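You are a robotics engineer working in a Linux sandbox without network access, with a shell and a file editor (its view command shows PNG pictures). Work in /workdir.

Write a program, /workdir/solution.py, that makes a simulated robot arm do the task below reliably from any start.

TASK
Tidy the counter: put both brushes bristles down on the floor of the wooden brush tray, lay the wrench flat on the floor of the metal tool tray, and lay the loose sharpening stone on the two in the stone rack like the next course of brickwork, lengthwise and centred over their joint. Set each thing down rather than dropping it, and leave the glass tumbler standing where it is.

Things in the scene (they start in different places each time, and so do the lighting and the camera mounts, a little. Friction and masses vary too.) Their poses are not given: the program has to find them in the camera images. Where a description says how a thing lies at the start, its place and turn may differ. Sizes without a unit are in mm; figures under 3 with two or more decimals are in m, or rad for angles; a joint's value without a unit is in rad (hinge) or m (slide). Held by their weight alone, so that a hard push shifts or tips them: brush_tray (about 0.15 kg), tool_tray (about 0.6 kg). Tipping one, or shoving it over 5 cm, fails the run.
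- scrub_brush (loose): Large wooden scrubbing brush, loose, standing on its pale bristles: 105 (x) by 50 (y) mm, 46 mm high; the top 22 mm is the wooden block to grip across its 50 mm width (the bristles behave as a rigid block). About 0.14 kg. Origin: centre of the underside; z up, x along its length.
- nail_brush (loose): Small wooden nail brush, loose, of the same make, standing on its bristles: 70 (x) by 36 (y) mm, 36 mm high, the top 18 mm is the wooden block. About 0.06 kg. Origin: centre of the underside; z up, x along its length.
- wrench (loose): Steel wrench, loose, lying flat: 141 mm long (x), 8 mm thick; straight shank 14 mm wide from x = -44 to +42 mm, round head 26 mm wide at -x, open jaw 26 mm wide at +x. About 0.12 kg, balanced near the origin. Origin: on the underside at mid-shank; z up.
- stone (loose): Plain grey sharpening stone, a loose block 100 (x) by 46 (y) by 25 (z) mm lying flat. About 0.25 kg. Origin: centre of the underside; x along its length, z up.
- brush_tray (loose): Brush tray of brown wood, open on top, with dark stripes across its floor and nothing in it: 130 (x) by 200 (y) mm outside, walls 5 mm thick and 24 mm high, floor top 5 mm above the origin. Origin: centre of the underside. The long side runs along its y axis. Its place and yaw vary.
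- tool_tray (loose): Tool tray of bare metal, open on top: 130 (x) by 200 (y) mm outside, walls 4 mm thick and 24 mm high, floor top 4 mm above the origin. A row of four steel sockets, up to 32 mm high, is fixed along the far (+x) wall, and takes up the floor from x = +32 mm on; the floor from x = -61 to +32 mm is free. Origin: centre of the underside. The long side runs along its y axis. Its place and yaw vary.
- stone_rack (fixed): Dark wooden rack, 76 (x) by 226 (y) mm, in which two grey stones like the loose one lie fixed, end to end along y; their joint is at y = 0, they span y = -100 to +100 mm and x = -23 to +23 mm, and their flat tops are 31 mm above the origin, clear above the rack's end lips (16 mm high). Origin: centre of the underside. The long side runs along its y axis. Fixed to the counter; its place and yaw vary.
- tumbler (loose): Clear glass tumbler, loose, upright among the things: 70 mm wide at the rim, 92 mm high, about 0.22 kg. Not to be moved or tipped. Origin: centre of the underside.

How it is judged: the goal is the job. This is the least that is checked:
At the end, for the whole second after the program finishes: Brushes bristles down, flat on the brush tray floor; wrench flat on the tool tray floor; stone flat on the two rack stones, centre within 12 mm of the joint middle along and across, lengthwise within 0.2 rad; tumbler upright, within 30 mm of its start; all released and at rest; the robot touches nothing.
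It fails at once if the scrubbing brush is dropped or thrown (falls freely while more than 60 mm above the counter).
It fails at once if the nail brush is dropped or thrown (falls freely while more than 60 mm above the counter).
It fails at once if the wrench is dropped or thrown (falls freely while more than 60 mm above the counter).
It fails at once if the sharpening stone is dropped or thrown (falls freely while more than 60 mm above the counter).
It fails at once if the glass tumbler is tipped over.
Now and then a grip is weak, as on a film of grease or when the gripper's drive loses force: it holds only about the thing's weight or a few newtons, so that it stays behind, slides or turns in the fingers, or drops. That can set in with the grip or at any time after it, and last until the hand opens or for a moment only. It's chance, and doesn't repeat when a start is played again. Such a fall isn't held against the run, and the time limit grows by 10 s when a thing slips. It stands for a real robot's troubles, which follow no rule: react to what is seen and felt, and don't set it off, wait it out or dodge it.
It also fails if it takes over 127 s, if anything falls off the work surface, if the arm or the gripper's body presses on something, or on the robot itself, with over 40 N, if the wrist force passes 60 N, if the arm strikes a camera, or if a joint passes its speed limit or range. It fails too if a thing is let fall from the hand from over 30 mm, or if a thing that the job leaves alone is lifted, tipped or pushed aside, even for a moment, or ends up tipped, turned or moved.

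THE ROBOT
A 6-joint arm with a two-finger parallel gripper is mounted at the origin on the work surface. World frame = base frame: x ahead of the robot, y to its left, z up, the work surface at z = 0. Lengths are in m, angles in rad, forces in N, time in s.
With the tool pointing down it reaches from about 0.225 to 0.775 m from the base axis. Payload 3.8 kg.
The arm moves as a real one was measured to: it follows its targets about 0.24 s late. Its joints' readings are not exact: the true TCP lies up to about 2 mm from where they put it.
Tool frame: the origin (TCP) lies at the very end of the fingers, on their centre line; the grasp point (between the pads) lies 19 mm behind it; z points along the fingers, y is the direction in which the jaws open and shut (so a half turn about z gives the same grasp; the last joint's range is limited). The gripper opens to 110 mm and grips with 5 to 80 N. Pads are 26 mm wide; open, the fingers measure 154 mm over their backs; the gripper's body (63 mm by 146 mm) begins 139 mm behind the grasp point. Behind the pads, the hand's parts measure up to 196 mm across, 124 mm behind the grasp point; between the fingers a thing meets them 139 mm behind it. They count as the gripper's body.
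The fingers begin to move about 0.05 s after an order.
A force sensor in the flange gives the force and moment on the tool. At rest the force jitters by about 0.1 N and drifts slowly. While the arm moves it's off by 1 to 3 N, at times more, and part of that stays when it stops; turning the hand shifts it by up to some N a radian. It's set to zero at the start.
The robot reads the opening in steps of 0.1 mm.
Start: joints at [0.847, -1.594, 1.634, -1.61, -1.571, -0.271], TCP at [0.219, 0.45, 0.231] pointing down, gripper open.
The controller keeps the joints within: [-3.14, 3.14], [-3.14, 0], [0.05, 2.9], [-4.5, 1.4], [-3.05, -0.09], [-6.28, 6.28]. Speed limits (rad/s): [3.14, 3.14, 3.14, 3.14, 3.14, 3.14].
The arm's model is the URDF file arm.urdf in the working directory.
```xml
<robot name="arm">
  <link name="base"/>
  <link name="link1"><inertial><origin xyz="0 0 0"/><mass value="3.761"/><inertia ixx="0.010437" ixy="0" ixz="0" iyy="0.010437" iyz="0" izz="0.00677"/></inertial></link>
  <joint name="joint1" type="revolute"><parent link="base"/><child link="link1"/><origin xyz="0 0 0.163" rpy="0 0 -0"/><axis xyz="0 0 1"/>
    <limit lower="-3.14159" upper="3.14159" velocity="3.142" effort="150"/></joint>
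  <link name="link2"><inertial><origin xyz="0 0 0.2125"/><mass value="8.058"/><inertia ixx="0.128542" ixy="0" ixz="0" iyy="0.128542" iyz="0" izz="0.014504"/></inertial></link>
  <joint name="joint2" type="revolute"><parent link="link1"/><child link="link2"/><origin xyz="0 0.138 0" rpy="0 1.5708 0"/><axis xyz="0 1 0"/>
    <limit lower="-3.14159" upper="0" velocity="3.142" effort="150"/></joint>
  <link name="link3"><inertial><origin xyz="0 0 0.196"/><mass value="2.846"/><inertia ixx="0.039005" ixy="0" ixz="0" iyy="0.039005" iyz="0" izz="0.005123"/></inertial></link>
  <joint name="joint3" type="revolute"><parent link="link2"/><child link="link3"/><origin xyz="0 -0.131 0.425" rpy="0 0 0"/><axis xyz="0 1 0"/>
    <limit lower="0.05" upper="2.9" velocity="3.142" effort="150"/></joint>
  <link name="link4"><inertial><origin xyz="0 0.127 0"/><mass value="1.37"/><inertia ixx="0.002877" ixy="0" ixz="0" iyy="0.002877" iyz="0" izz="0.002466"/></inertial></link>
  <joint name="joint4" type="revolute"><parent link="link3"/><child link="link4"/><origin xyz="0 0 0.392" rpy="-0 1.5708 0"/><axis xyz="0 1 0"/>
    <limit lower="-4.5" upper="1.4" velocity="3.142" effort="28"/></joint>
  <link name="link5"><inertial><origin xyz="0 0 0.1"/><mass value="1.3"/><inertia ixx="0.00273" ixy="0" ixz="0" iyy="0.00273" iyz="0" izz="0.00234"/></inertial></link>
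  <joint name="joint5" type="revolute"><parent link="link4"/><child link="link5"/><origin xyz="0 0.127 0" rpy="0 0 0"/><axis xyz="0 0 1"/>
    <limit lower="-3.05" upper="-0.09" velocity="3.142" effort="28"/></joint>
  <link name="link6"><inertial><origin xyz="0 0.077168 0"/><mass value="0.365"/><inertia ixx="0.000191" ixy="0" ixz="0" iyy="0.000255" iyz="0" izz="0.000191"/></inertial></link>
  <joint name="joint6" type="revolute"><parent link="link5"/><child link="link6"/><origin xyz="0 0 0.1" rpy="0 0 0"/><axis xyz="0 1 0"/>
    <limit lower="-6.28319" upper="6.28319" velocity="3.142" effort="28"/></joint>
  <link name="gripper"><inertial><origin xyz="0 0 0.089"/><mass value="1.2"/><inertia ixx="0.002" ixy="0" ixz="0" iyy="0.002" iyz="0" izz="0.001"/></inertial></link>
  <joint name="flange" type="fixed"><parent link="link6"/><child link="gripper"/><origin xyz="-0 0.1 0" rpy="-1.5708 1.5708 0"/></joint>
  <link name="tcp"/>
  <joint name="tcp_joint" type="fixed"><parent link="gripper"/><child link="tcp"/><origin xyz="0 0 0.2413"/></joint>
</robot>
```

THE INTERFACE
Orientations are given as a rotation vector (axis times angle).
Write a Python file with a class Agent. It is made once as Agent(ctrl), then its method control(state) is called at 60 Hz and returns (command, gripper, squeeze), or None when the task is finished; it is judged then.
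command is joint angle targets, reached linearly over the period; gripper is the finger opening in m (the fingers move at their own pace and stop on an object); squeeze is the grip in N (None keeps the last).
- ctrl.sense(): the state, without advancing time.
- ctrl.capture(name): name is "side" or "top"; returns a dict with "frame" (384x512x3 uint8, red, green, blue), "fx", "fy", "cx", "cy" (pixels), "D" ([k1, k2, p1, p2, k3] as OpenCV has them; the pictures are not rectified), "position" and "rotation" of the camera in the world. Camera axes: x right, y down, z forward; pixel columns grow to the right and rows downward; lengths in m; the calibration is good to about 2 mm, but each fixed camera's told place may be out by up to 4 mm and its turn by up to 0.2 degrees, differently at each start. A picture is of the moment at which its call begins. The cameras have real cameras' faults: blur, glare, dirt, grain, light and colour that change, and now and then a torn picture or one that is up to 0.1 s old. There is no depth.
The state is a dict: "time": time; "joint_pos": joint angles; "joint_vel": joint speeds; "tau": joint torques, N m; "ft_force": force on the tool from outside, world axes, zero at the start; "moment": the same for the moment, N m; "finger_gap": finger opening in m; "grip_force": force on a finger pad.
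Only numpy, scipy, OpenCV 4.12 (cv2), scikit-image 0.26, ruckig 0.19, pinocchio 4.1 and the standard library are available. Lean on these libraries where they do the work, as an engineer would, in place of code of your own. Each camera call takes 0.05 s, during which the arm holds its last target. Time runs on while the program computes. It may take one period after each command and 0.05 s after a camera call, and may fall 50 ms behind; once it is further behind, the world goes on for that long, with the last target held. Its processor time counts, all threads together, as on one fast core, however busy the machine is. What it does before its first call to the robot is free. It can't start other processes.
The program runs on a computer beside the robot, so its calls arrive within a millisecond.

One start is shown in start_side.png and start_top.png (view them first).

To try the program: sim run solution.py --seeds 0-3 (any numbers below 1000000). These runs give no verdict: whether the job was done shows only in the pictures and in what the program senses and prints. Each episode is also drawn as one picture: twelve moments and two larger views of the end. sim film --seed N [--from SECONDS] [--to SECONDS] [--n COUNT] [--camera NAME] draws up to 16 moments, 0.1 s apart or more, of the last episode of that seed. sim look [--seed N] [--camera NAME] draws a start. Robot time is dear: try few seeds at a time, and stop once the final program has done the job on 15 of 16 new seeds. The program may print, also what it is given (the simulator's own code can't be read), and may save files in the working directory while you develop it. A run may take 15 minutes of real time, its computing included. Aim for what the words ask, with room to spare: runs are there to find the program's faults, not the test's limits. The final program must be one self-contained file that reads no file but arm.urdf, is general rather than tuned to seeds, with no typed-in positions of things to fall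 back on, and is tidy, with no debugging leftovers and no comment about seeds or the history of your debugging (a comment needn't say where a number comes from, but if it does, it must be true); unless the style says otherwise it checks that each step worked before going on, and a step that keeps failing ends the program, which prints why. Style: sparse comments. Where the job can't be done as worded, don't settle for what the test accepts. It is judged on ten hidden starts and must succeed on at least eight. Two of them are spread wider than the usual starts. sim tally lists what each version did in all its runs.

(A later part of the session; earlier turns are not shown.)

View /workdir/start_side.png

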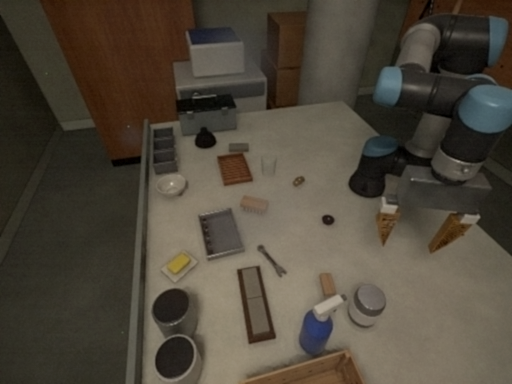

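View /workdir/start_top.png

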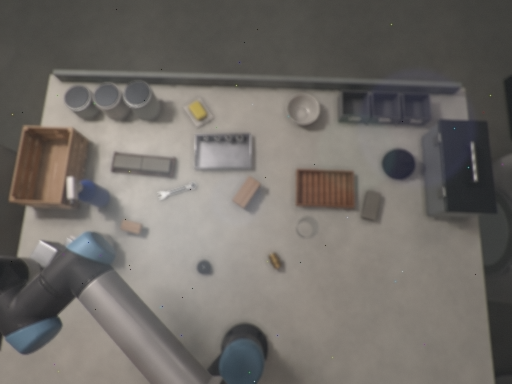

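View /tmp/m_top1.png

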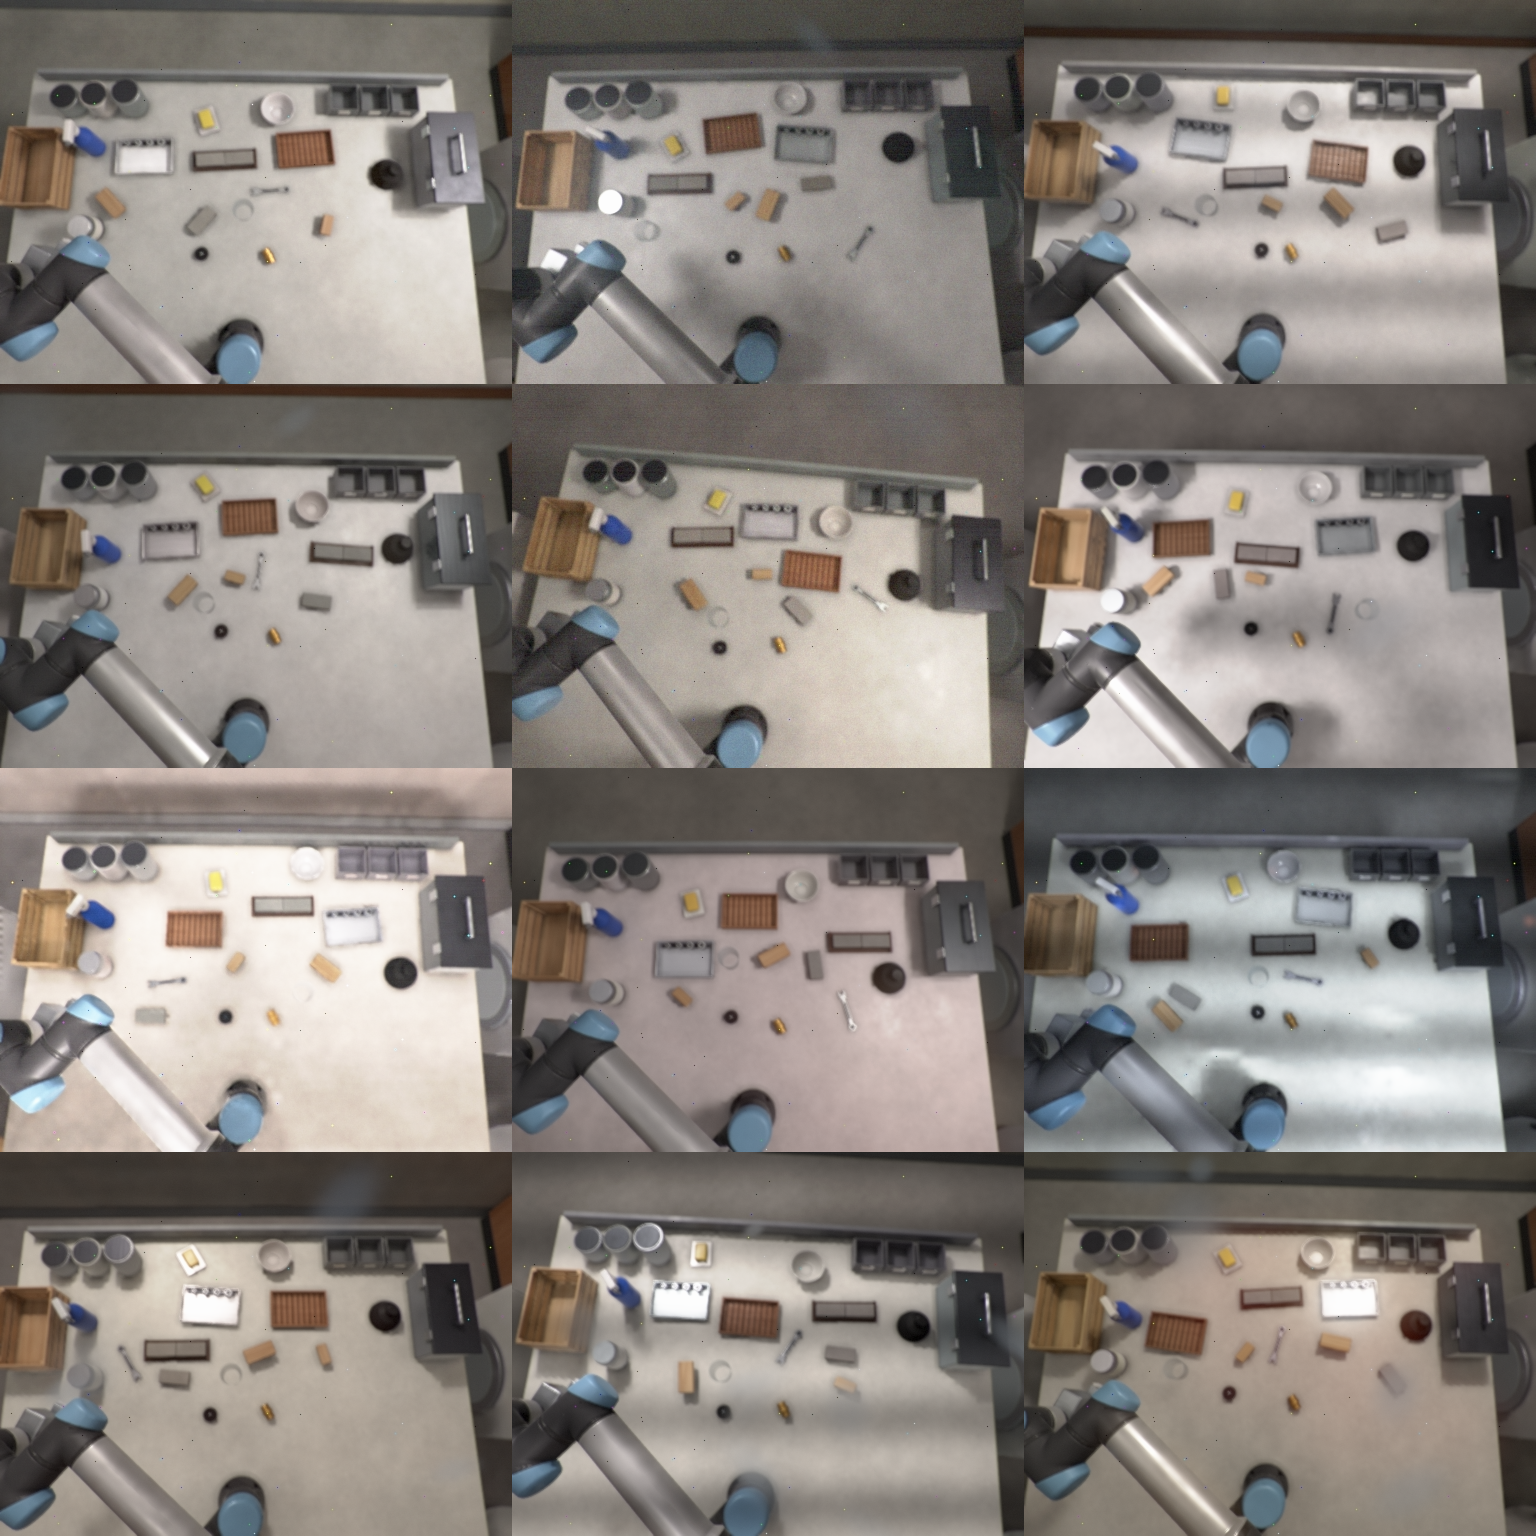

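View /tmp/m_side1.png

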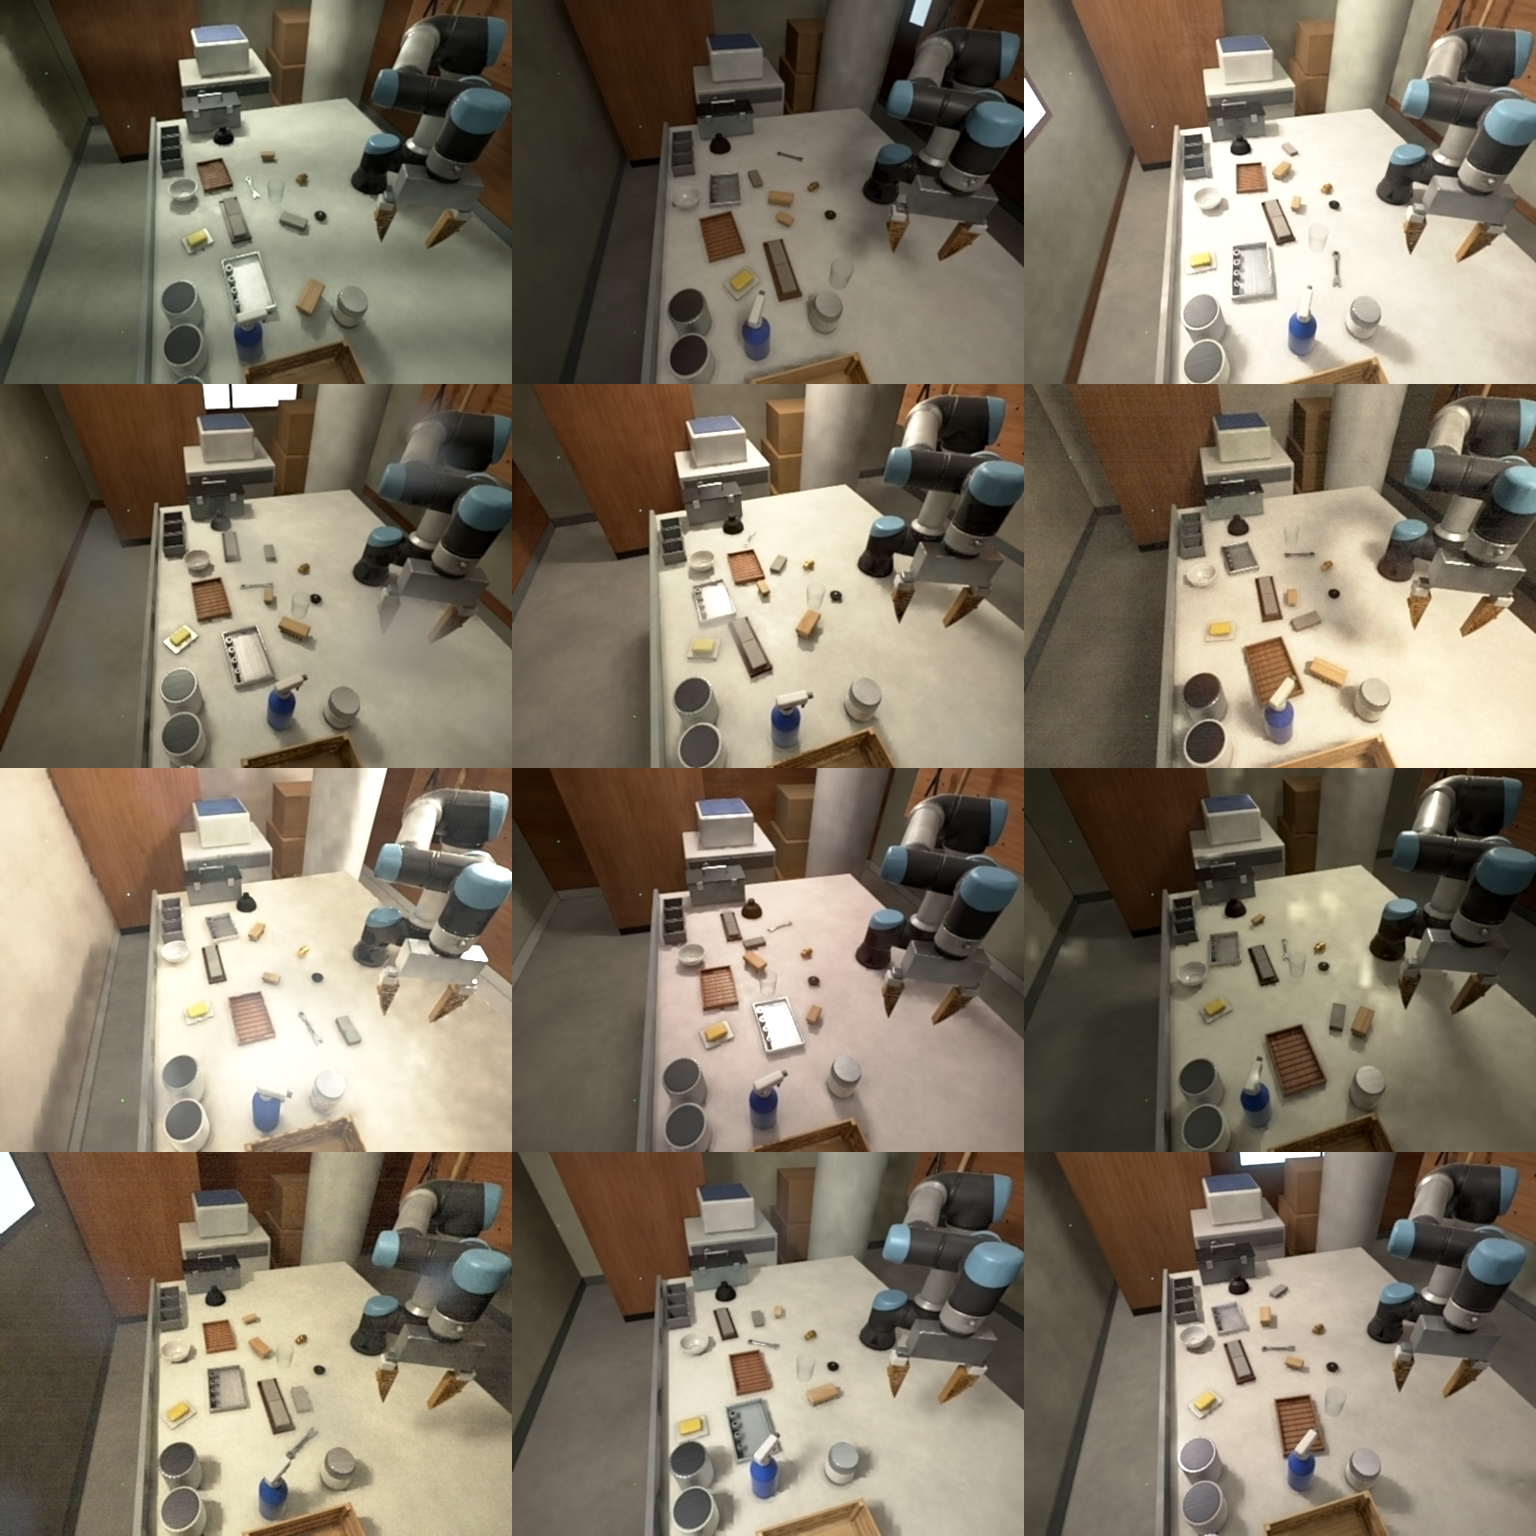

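```bash
cd /workdir; rm pics/*; mkdir -p data dev; cat > dev/cap.py <<'E'
import numpy as np, pickle, os, time
class Agent:
    def __init__(s,ctrl):
        s.c=ctrl
    def control(s,st):
        print(st)
        out={'top':[],'side':[]}
        for i in range(6):
            for n in out:
                out[n].append(s.c.capture(n))
        print({k:v for k,v in out['top'][0].items() if k!='frame'})
        print({k:v for k,v in out['side'][0].items() if k!='frame'})
        print(s.c.sense()['time'], os.getcwd(), [a for a in dir(s.c) if a[0]!='_'])
        pickle.dump(out,open('data/first.pkl','wb'))
        return None
E
time sim run dev/cap.py --seeds 11; ls data pics
```

```text
seed 11: ran (1.9 s)
  peaks (forces smoothed over 0.04 s; joint_speed as a share of its limit): {'wrist_N': 0.03, 'joint_speed': 0.0}
  printed:
    {'time': 0.0, 'joint_pos': array([ 0.846708, -1.594296,  1.6338  , -1.610304, -1.5708  , -0.271296]), 'joint_vel': array([ 0.0006288 , -0.00027346, -0.00015315, -0.00128906,  0.00042998,
           -0.00036276]), 'tau': array([-7.19862284e-04, -2.33968352e+01, -2.45760804e+01, -2.80701016e+00,
            8.78049698e-03, -1.36682035e-02]), 'ft_force': array([0., 0., 0.]), 'moment': array([ 0.00638272, -0.01179679, -0.01053563]), 'grip_force': 0.0, 'finger_gap': 0.11055000000000001}
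    {'fx': 348.048, 'fy': 347.568, 'cx': 253.94, 'cy': 191.628, 'D': array([-0.05533,  0.06123, -0.00026,  0.00124, -0.02078]), 'position': array([ 0.25287002, -0.0355251 ,  1.21639605]), 'rotation': array([-2.1749371 ,  2.04648736, -0.20679792])}
    {'fx': 279.75466666666665, 'fy': 279.584, 'cx': 256.57733333333334, 'cy': 195.42533333333333, 'D': array([0., 0., 0., 0., 0.]), 'position': array([0.70946206, 0.77390017, 0.84714806]), 'rotation': array([-0.40082015, -2.77064007,  1.16358705])}
    0.6 /workdir ['Unreachable', 'capture', 'sense']
1 run
data:
first.pkl

pics:

real	0m6.329s
user	0m0.051s
sys	0m0.000s
```

```bash
cd /workdir; cat > dev/cap.py <<'E'
import numpy as np, pickle, os, time
class Agent:
    def __init__(s,ctrl):
        s.c=ctrl; s.q0=None
    def control(s,st):
        if s.q0 is None: s.q0=np.array(st['joint_pos']); s.log=[]
        t=st['time']; u=min(t/0.8,1); u=u**3*(10-15*u+6*u*u)
        q=s.q0.copy(); q[0]+=0.45*u
        s.log.append((t,q,st))
        if t<1.1: return q,0.11,None
        out={'top':[],'side':[]}
        for i in range(6):
            for n in out:
                out[n].append(s.c.capture(n))
        out['log']=s.log
        pickle.dump(out,open('data/c_%d.pkl'%time.time_ns(),'wb'))
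        return None
E
time sim run dev/cap.py --seeds 11 | tail; ls data; python -c "
import pickle,cv2,numpy as np,glob
d=pickle.load(open(glob.glob('data/c_*')[0],'rb'))
I=[f['frame'][...,::-1] for n in ['top','side'] for f in d[n]]
cv2.imwrite('/tmp/a.png',np.vstack([np.hstack(I[i*3:i*3+3]) for i in range(4)]))
for t,q,s in d['log'][::4]: print(round(t,2),q[0].round(3),s['joint_pos'][0].round(3),s['ft_force'].round(2))
"
```

View /tmp/a.png

```text
seed 11: ran (3.0 s)
  peaks (forces smoothed over 0.04 s; joint_speed as a share of its limit): {'wrist_N': 2.18, 'joint_speed': 0.28}
seed 11 drawn, picture: /workdir/pics/film_2_11.png
1 run
c_1799214624595958956.pkl
first.pkl
0.0 0.847 0.847 [0. 0. 0.]
0.07 0.849 0.847 [0.2  0.05 0.03]
0.13 0.863 0.847 [0.08 0.19 0.05]
0.2 0.893 0.848 [ 0.46 -0.5   0.57]
0.27 0.941 0.854 [ 1.79 -1.1  -0.14]
0.33 1.003 0.869 [ 3.63 -0.57  0.03]
0.4 1.072 0.895 [ 3.97 -1.2   1.07]
0.47 1.141 0.934 [ 0.55 -1.31 -1.05]
0.53 1.202 0.983 [ 0.62 -0.32 -0.66]
0.6 1.25 1.04 [ 2.9   2.05 -0.24]
0.67 1.281 1.098 [ 0.9   1.15 -1.63]
0.73 1.294 1.153 [-1.1  -0.09 -1.68]
0.8 1.297 1.2 [ 0.27 -0.41 -0.1 ]
0.87 1.297 1.235 [ 0.23 -1.13  0.83]
0.93 1.297 1.259 [ 0.11 -1.04 -0.29]
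1.0 1.297 1.274 [ 0.43 -0.1   0.82]
1.07 1.297 1.284 [ 0.92  0.11 -0.32]

real	0m8.693s
user	0m0.046s
sys	0m0.015s
```

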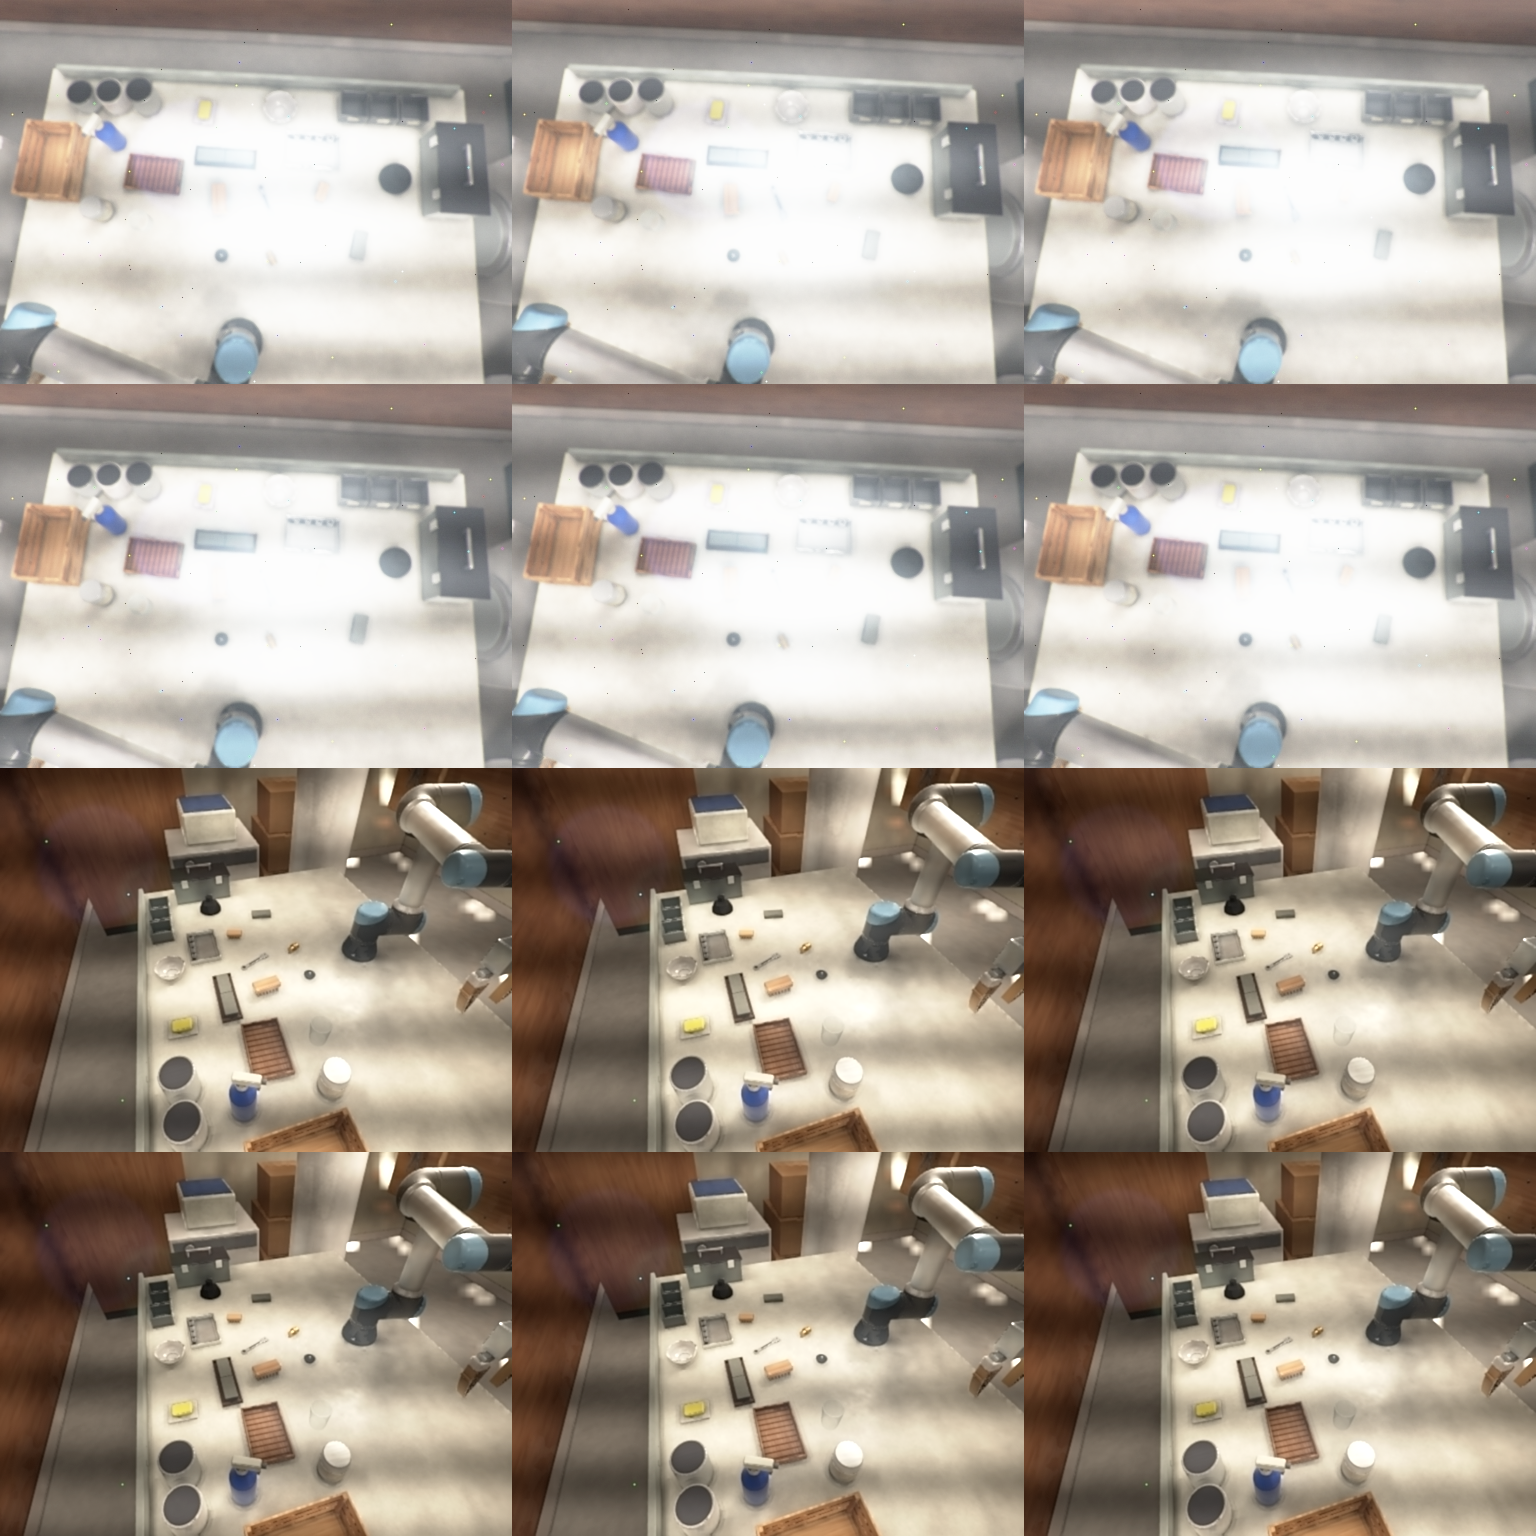

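```bash
cd /workdir; rm data/*; sed -i 's/range(6)/range(8)/; s/t<1.1/t<1.2/' dev/cap.py; for s in $(seq 0 35); do sim run dev/cap.py --seeds $s >/dev/null; mv data/c_*.pkl data/s$s.pkl; done; ls data; rm pics/*; sim tally | tail -5
```

```text
s0.pkl
s1.pkl
s10.pkl
s11.pkl
s12.pkl
s13.pkl
s14.pkl
s15.pkl
s16.pkl
s17.pkl
s18.pkl
s19.pkl
s2.pkl
s20.pkl
s21.pkl
s22.pkl
s23.pkl
s24.pkl
s25.pkl
s26.pkl
s27.pkl
s28.pkl
s29.pkl
s3.pkl
s30.pkl
s31.pkl
s32.pkl
s33.pkl
s34.pkl
s35.pkl
s4.pkl
s5.pkl
s6.pkl
s7.pkl
s8.pkl
s9.pkl
version 1, dev/cap.py: 1 runs, on seeds 11; peak wrist force 0 N, highest fall 0 mm, largest shift of a thing to be left alone 0 mm
version 2, dev/cap.py: 1 runs, on seeds 11; peak wrist force 2 N, highest fall 0 mm, largest shift of a thing to be left alone 0 mm
version 3, dev/cap.py: 36 runs, on seeds 0-35; peak wrist force 2 N, highest fall 0 mm, largest shift of a thing to be left alone 0 mm
The program as it stands hasn't run.
```

```bash
cd /workdir; cat > dev/ortho.py <<'E'
import pickle,cv2,numpy as np,sys
from scipy.spatial.transform import Rotation as R
def proj(c,P):
    Rm=R.from_rotvec(c['rotation']).as_matrix()
    K=np.array([[c['fx'],0,c['cx']],[0,c['fy'],c['cy']],[0,0,1]])
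    rv=R.from_matrix(Rm.T).as_rotvec()
    return cv2.projectPoints(P.reshape(-1,3),rv,-Rm.T@c['position'],K,c['D'])[0].reshape(P.shape[:-1]+(2,))
X,Y=np.meshgrid(np.arange(.85,.2,-.0015),np.arange(.62,-.62,-.0015),indexing='ij')
def ortho(fr,z=0.0):
    im=np.mean([f['frame'] for f in fr],0).astype(np.float32)
    uv=proj(fr[0],np.dstack([X,Y,X*0+z])).astype(np.float32)
    o=cv2.remap(im,uv[...,0],uv[...,1],cv2.INTER_CUBIC)
    return np.clip(o*190/np.median(o),0,255).astype(np.uint8)[...,::-1]
if __name__=='__main__':
    rows=[]
    for s in sys.argv[1:]:
        d=pickle.load(open(f'data/s{s}.pkl','rb'))
        rows.append(np.hstack([ortho(d['top']),ortho(d['side'])]))
    cv2.imwrite('/tmp/a.png',np.vstack(rows))
E
python dev/ortho.py 24 25 11 5; cp /tmp/a.png /tmp/b.png; python dev/ortho.py 26 27 28 29;  cp /tmp/a.png /tmp/c.png; python dev/ortho.py 30 31 32 33
```

View /tmp/b.png

View /tmp/c.png

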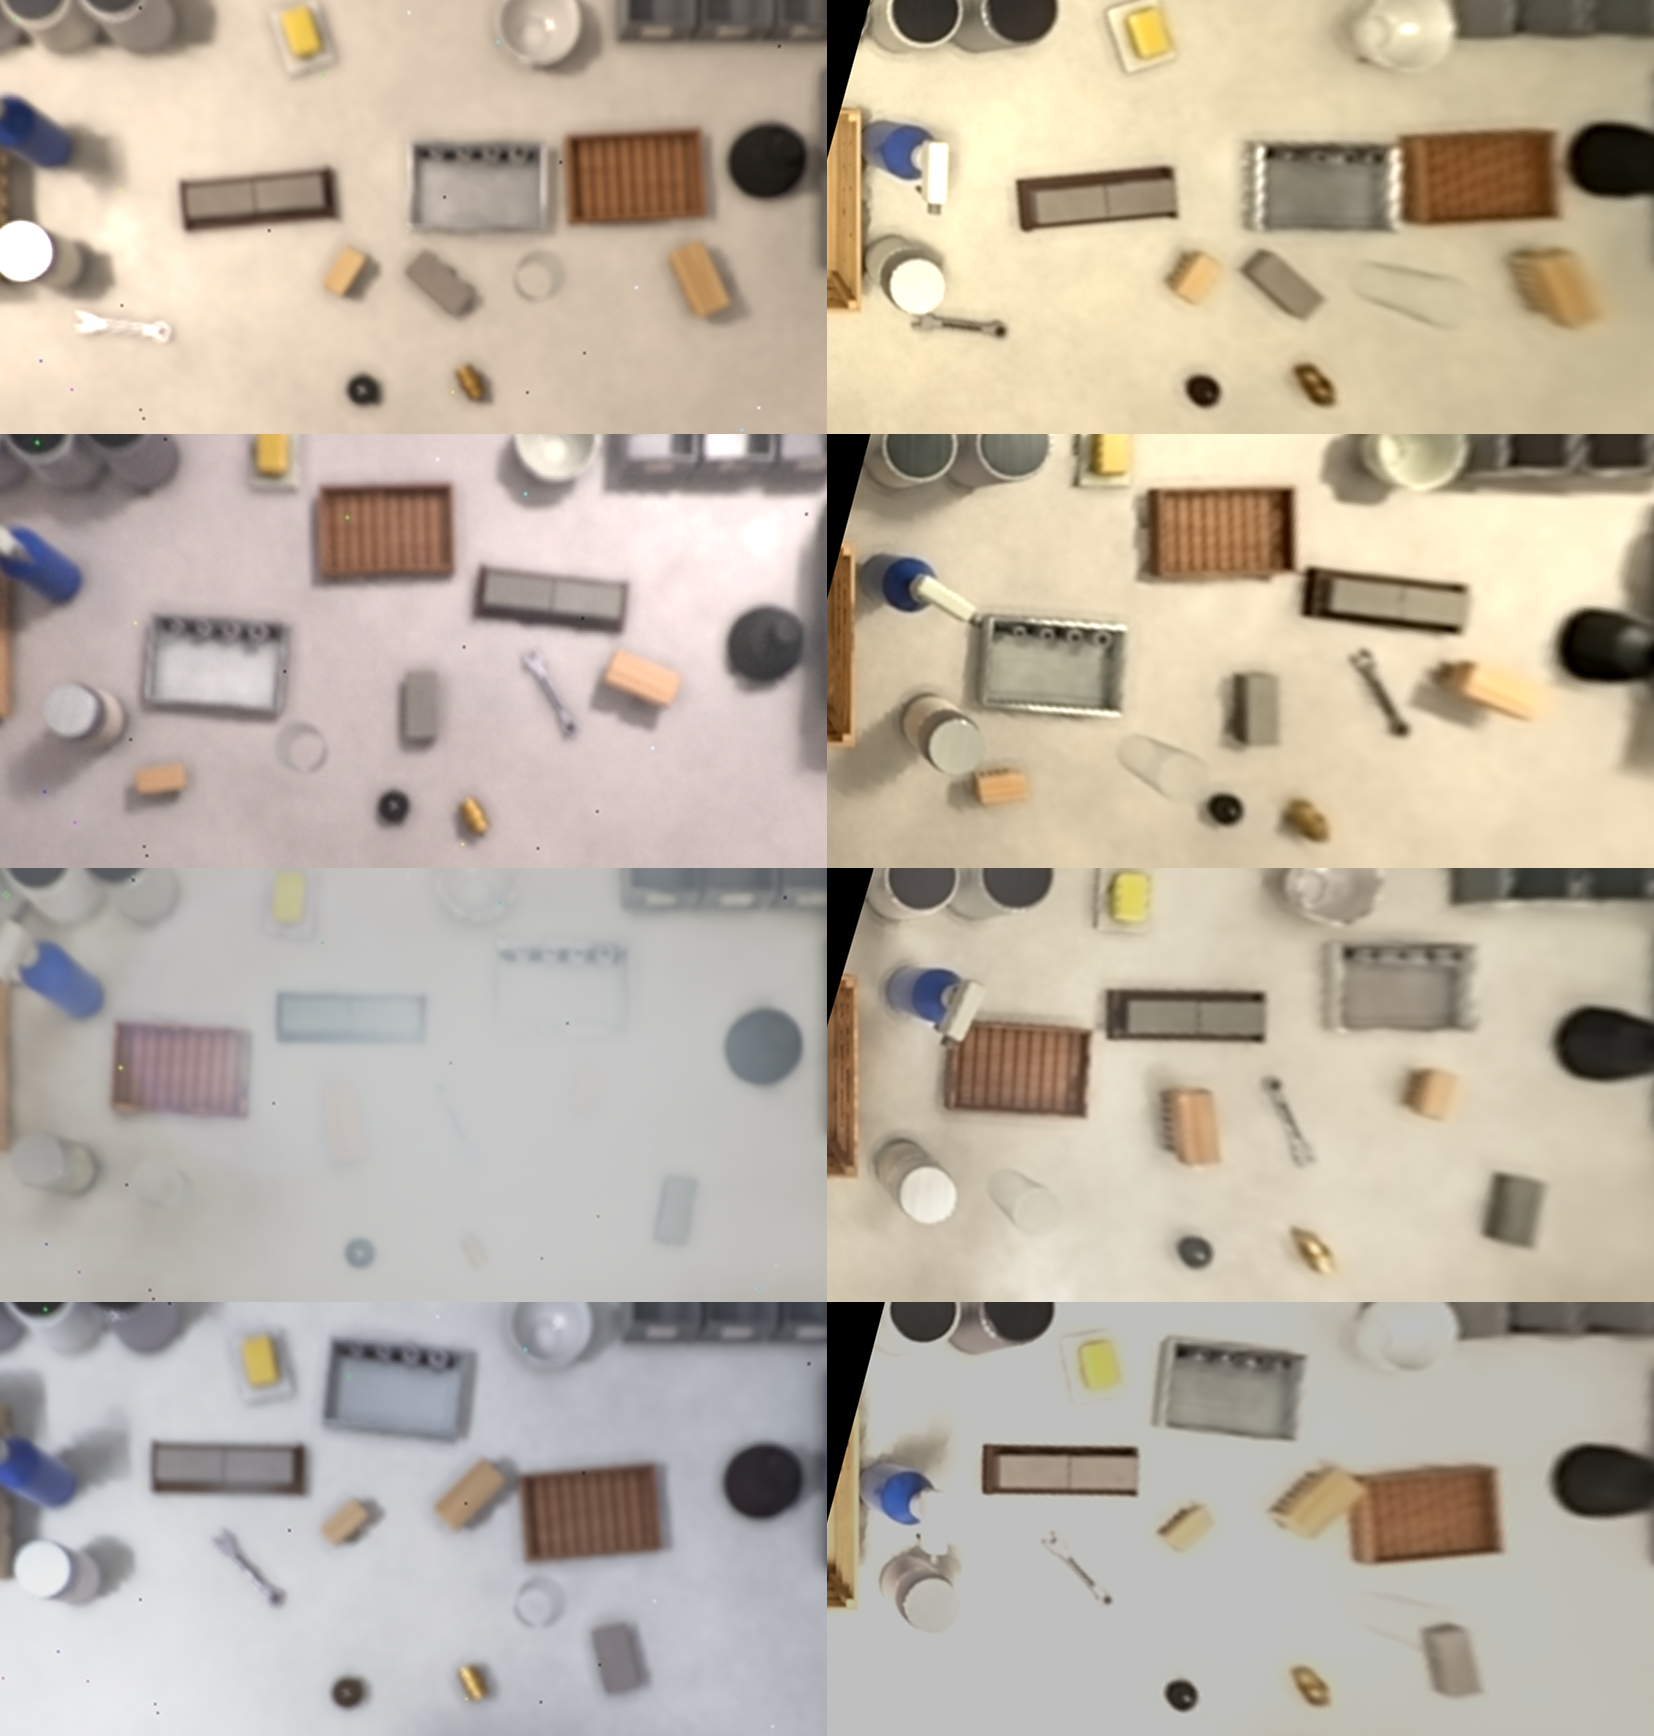

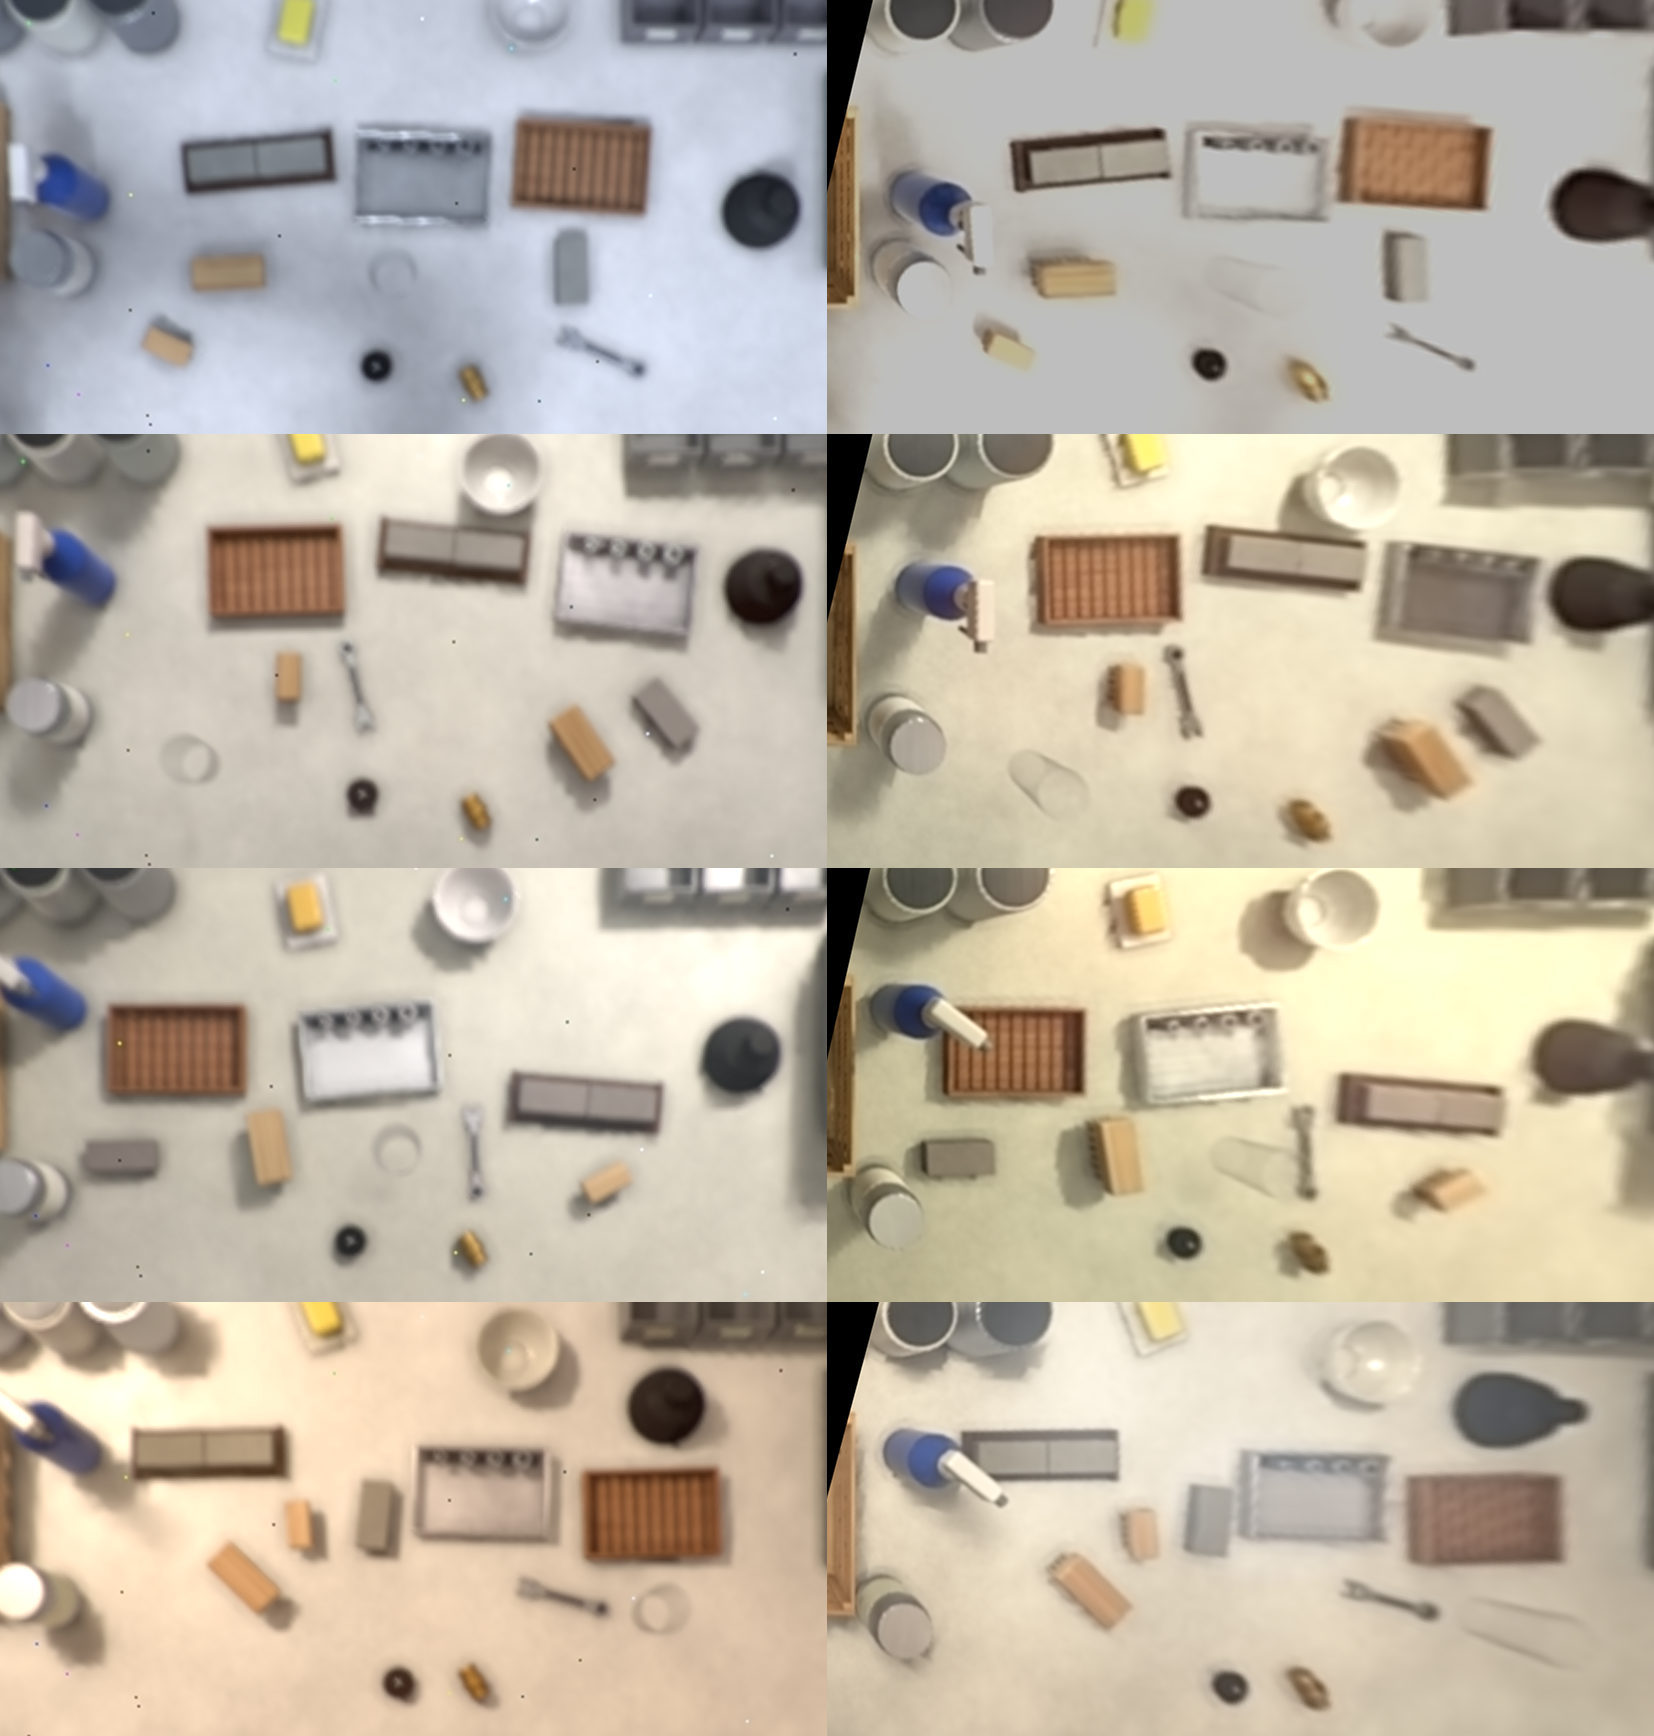

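```bash
cd /workdir; cat > /tmp/z.py <<'E'
import sys; sys.path.insert(0,'dev')
from ortho import *
d=pickle.load(open('data/s27.pkl','rb'))
out=[]
for n,(x0,y0,x1,y1) in [('top',(0,60,440,290)),('side',(120,100,512,384))]:
    im=np.mean([f['frame'] for f in d[n]],0)[y0:y1,x0:x1,::-1]
    im=cv2.resize(np.clip(im*190/np.median(im),0,255).astype(np.uint8) if n=='top' else im.astype(np.uint8),None,fx=4,fy=4,interpolation=cv2.INTER_CUBIC)
    cv2.imwrite(f'/tmp/{n}.png',im)
E
python /tmp/z.py
```

View /tmp/top.png

View /tmp/side.png

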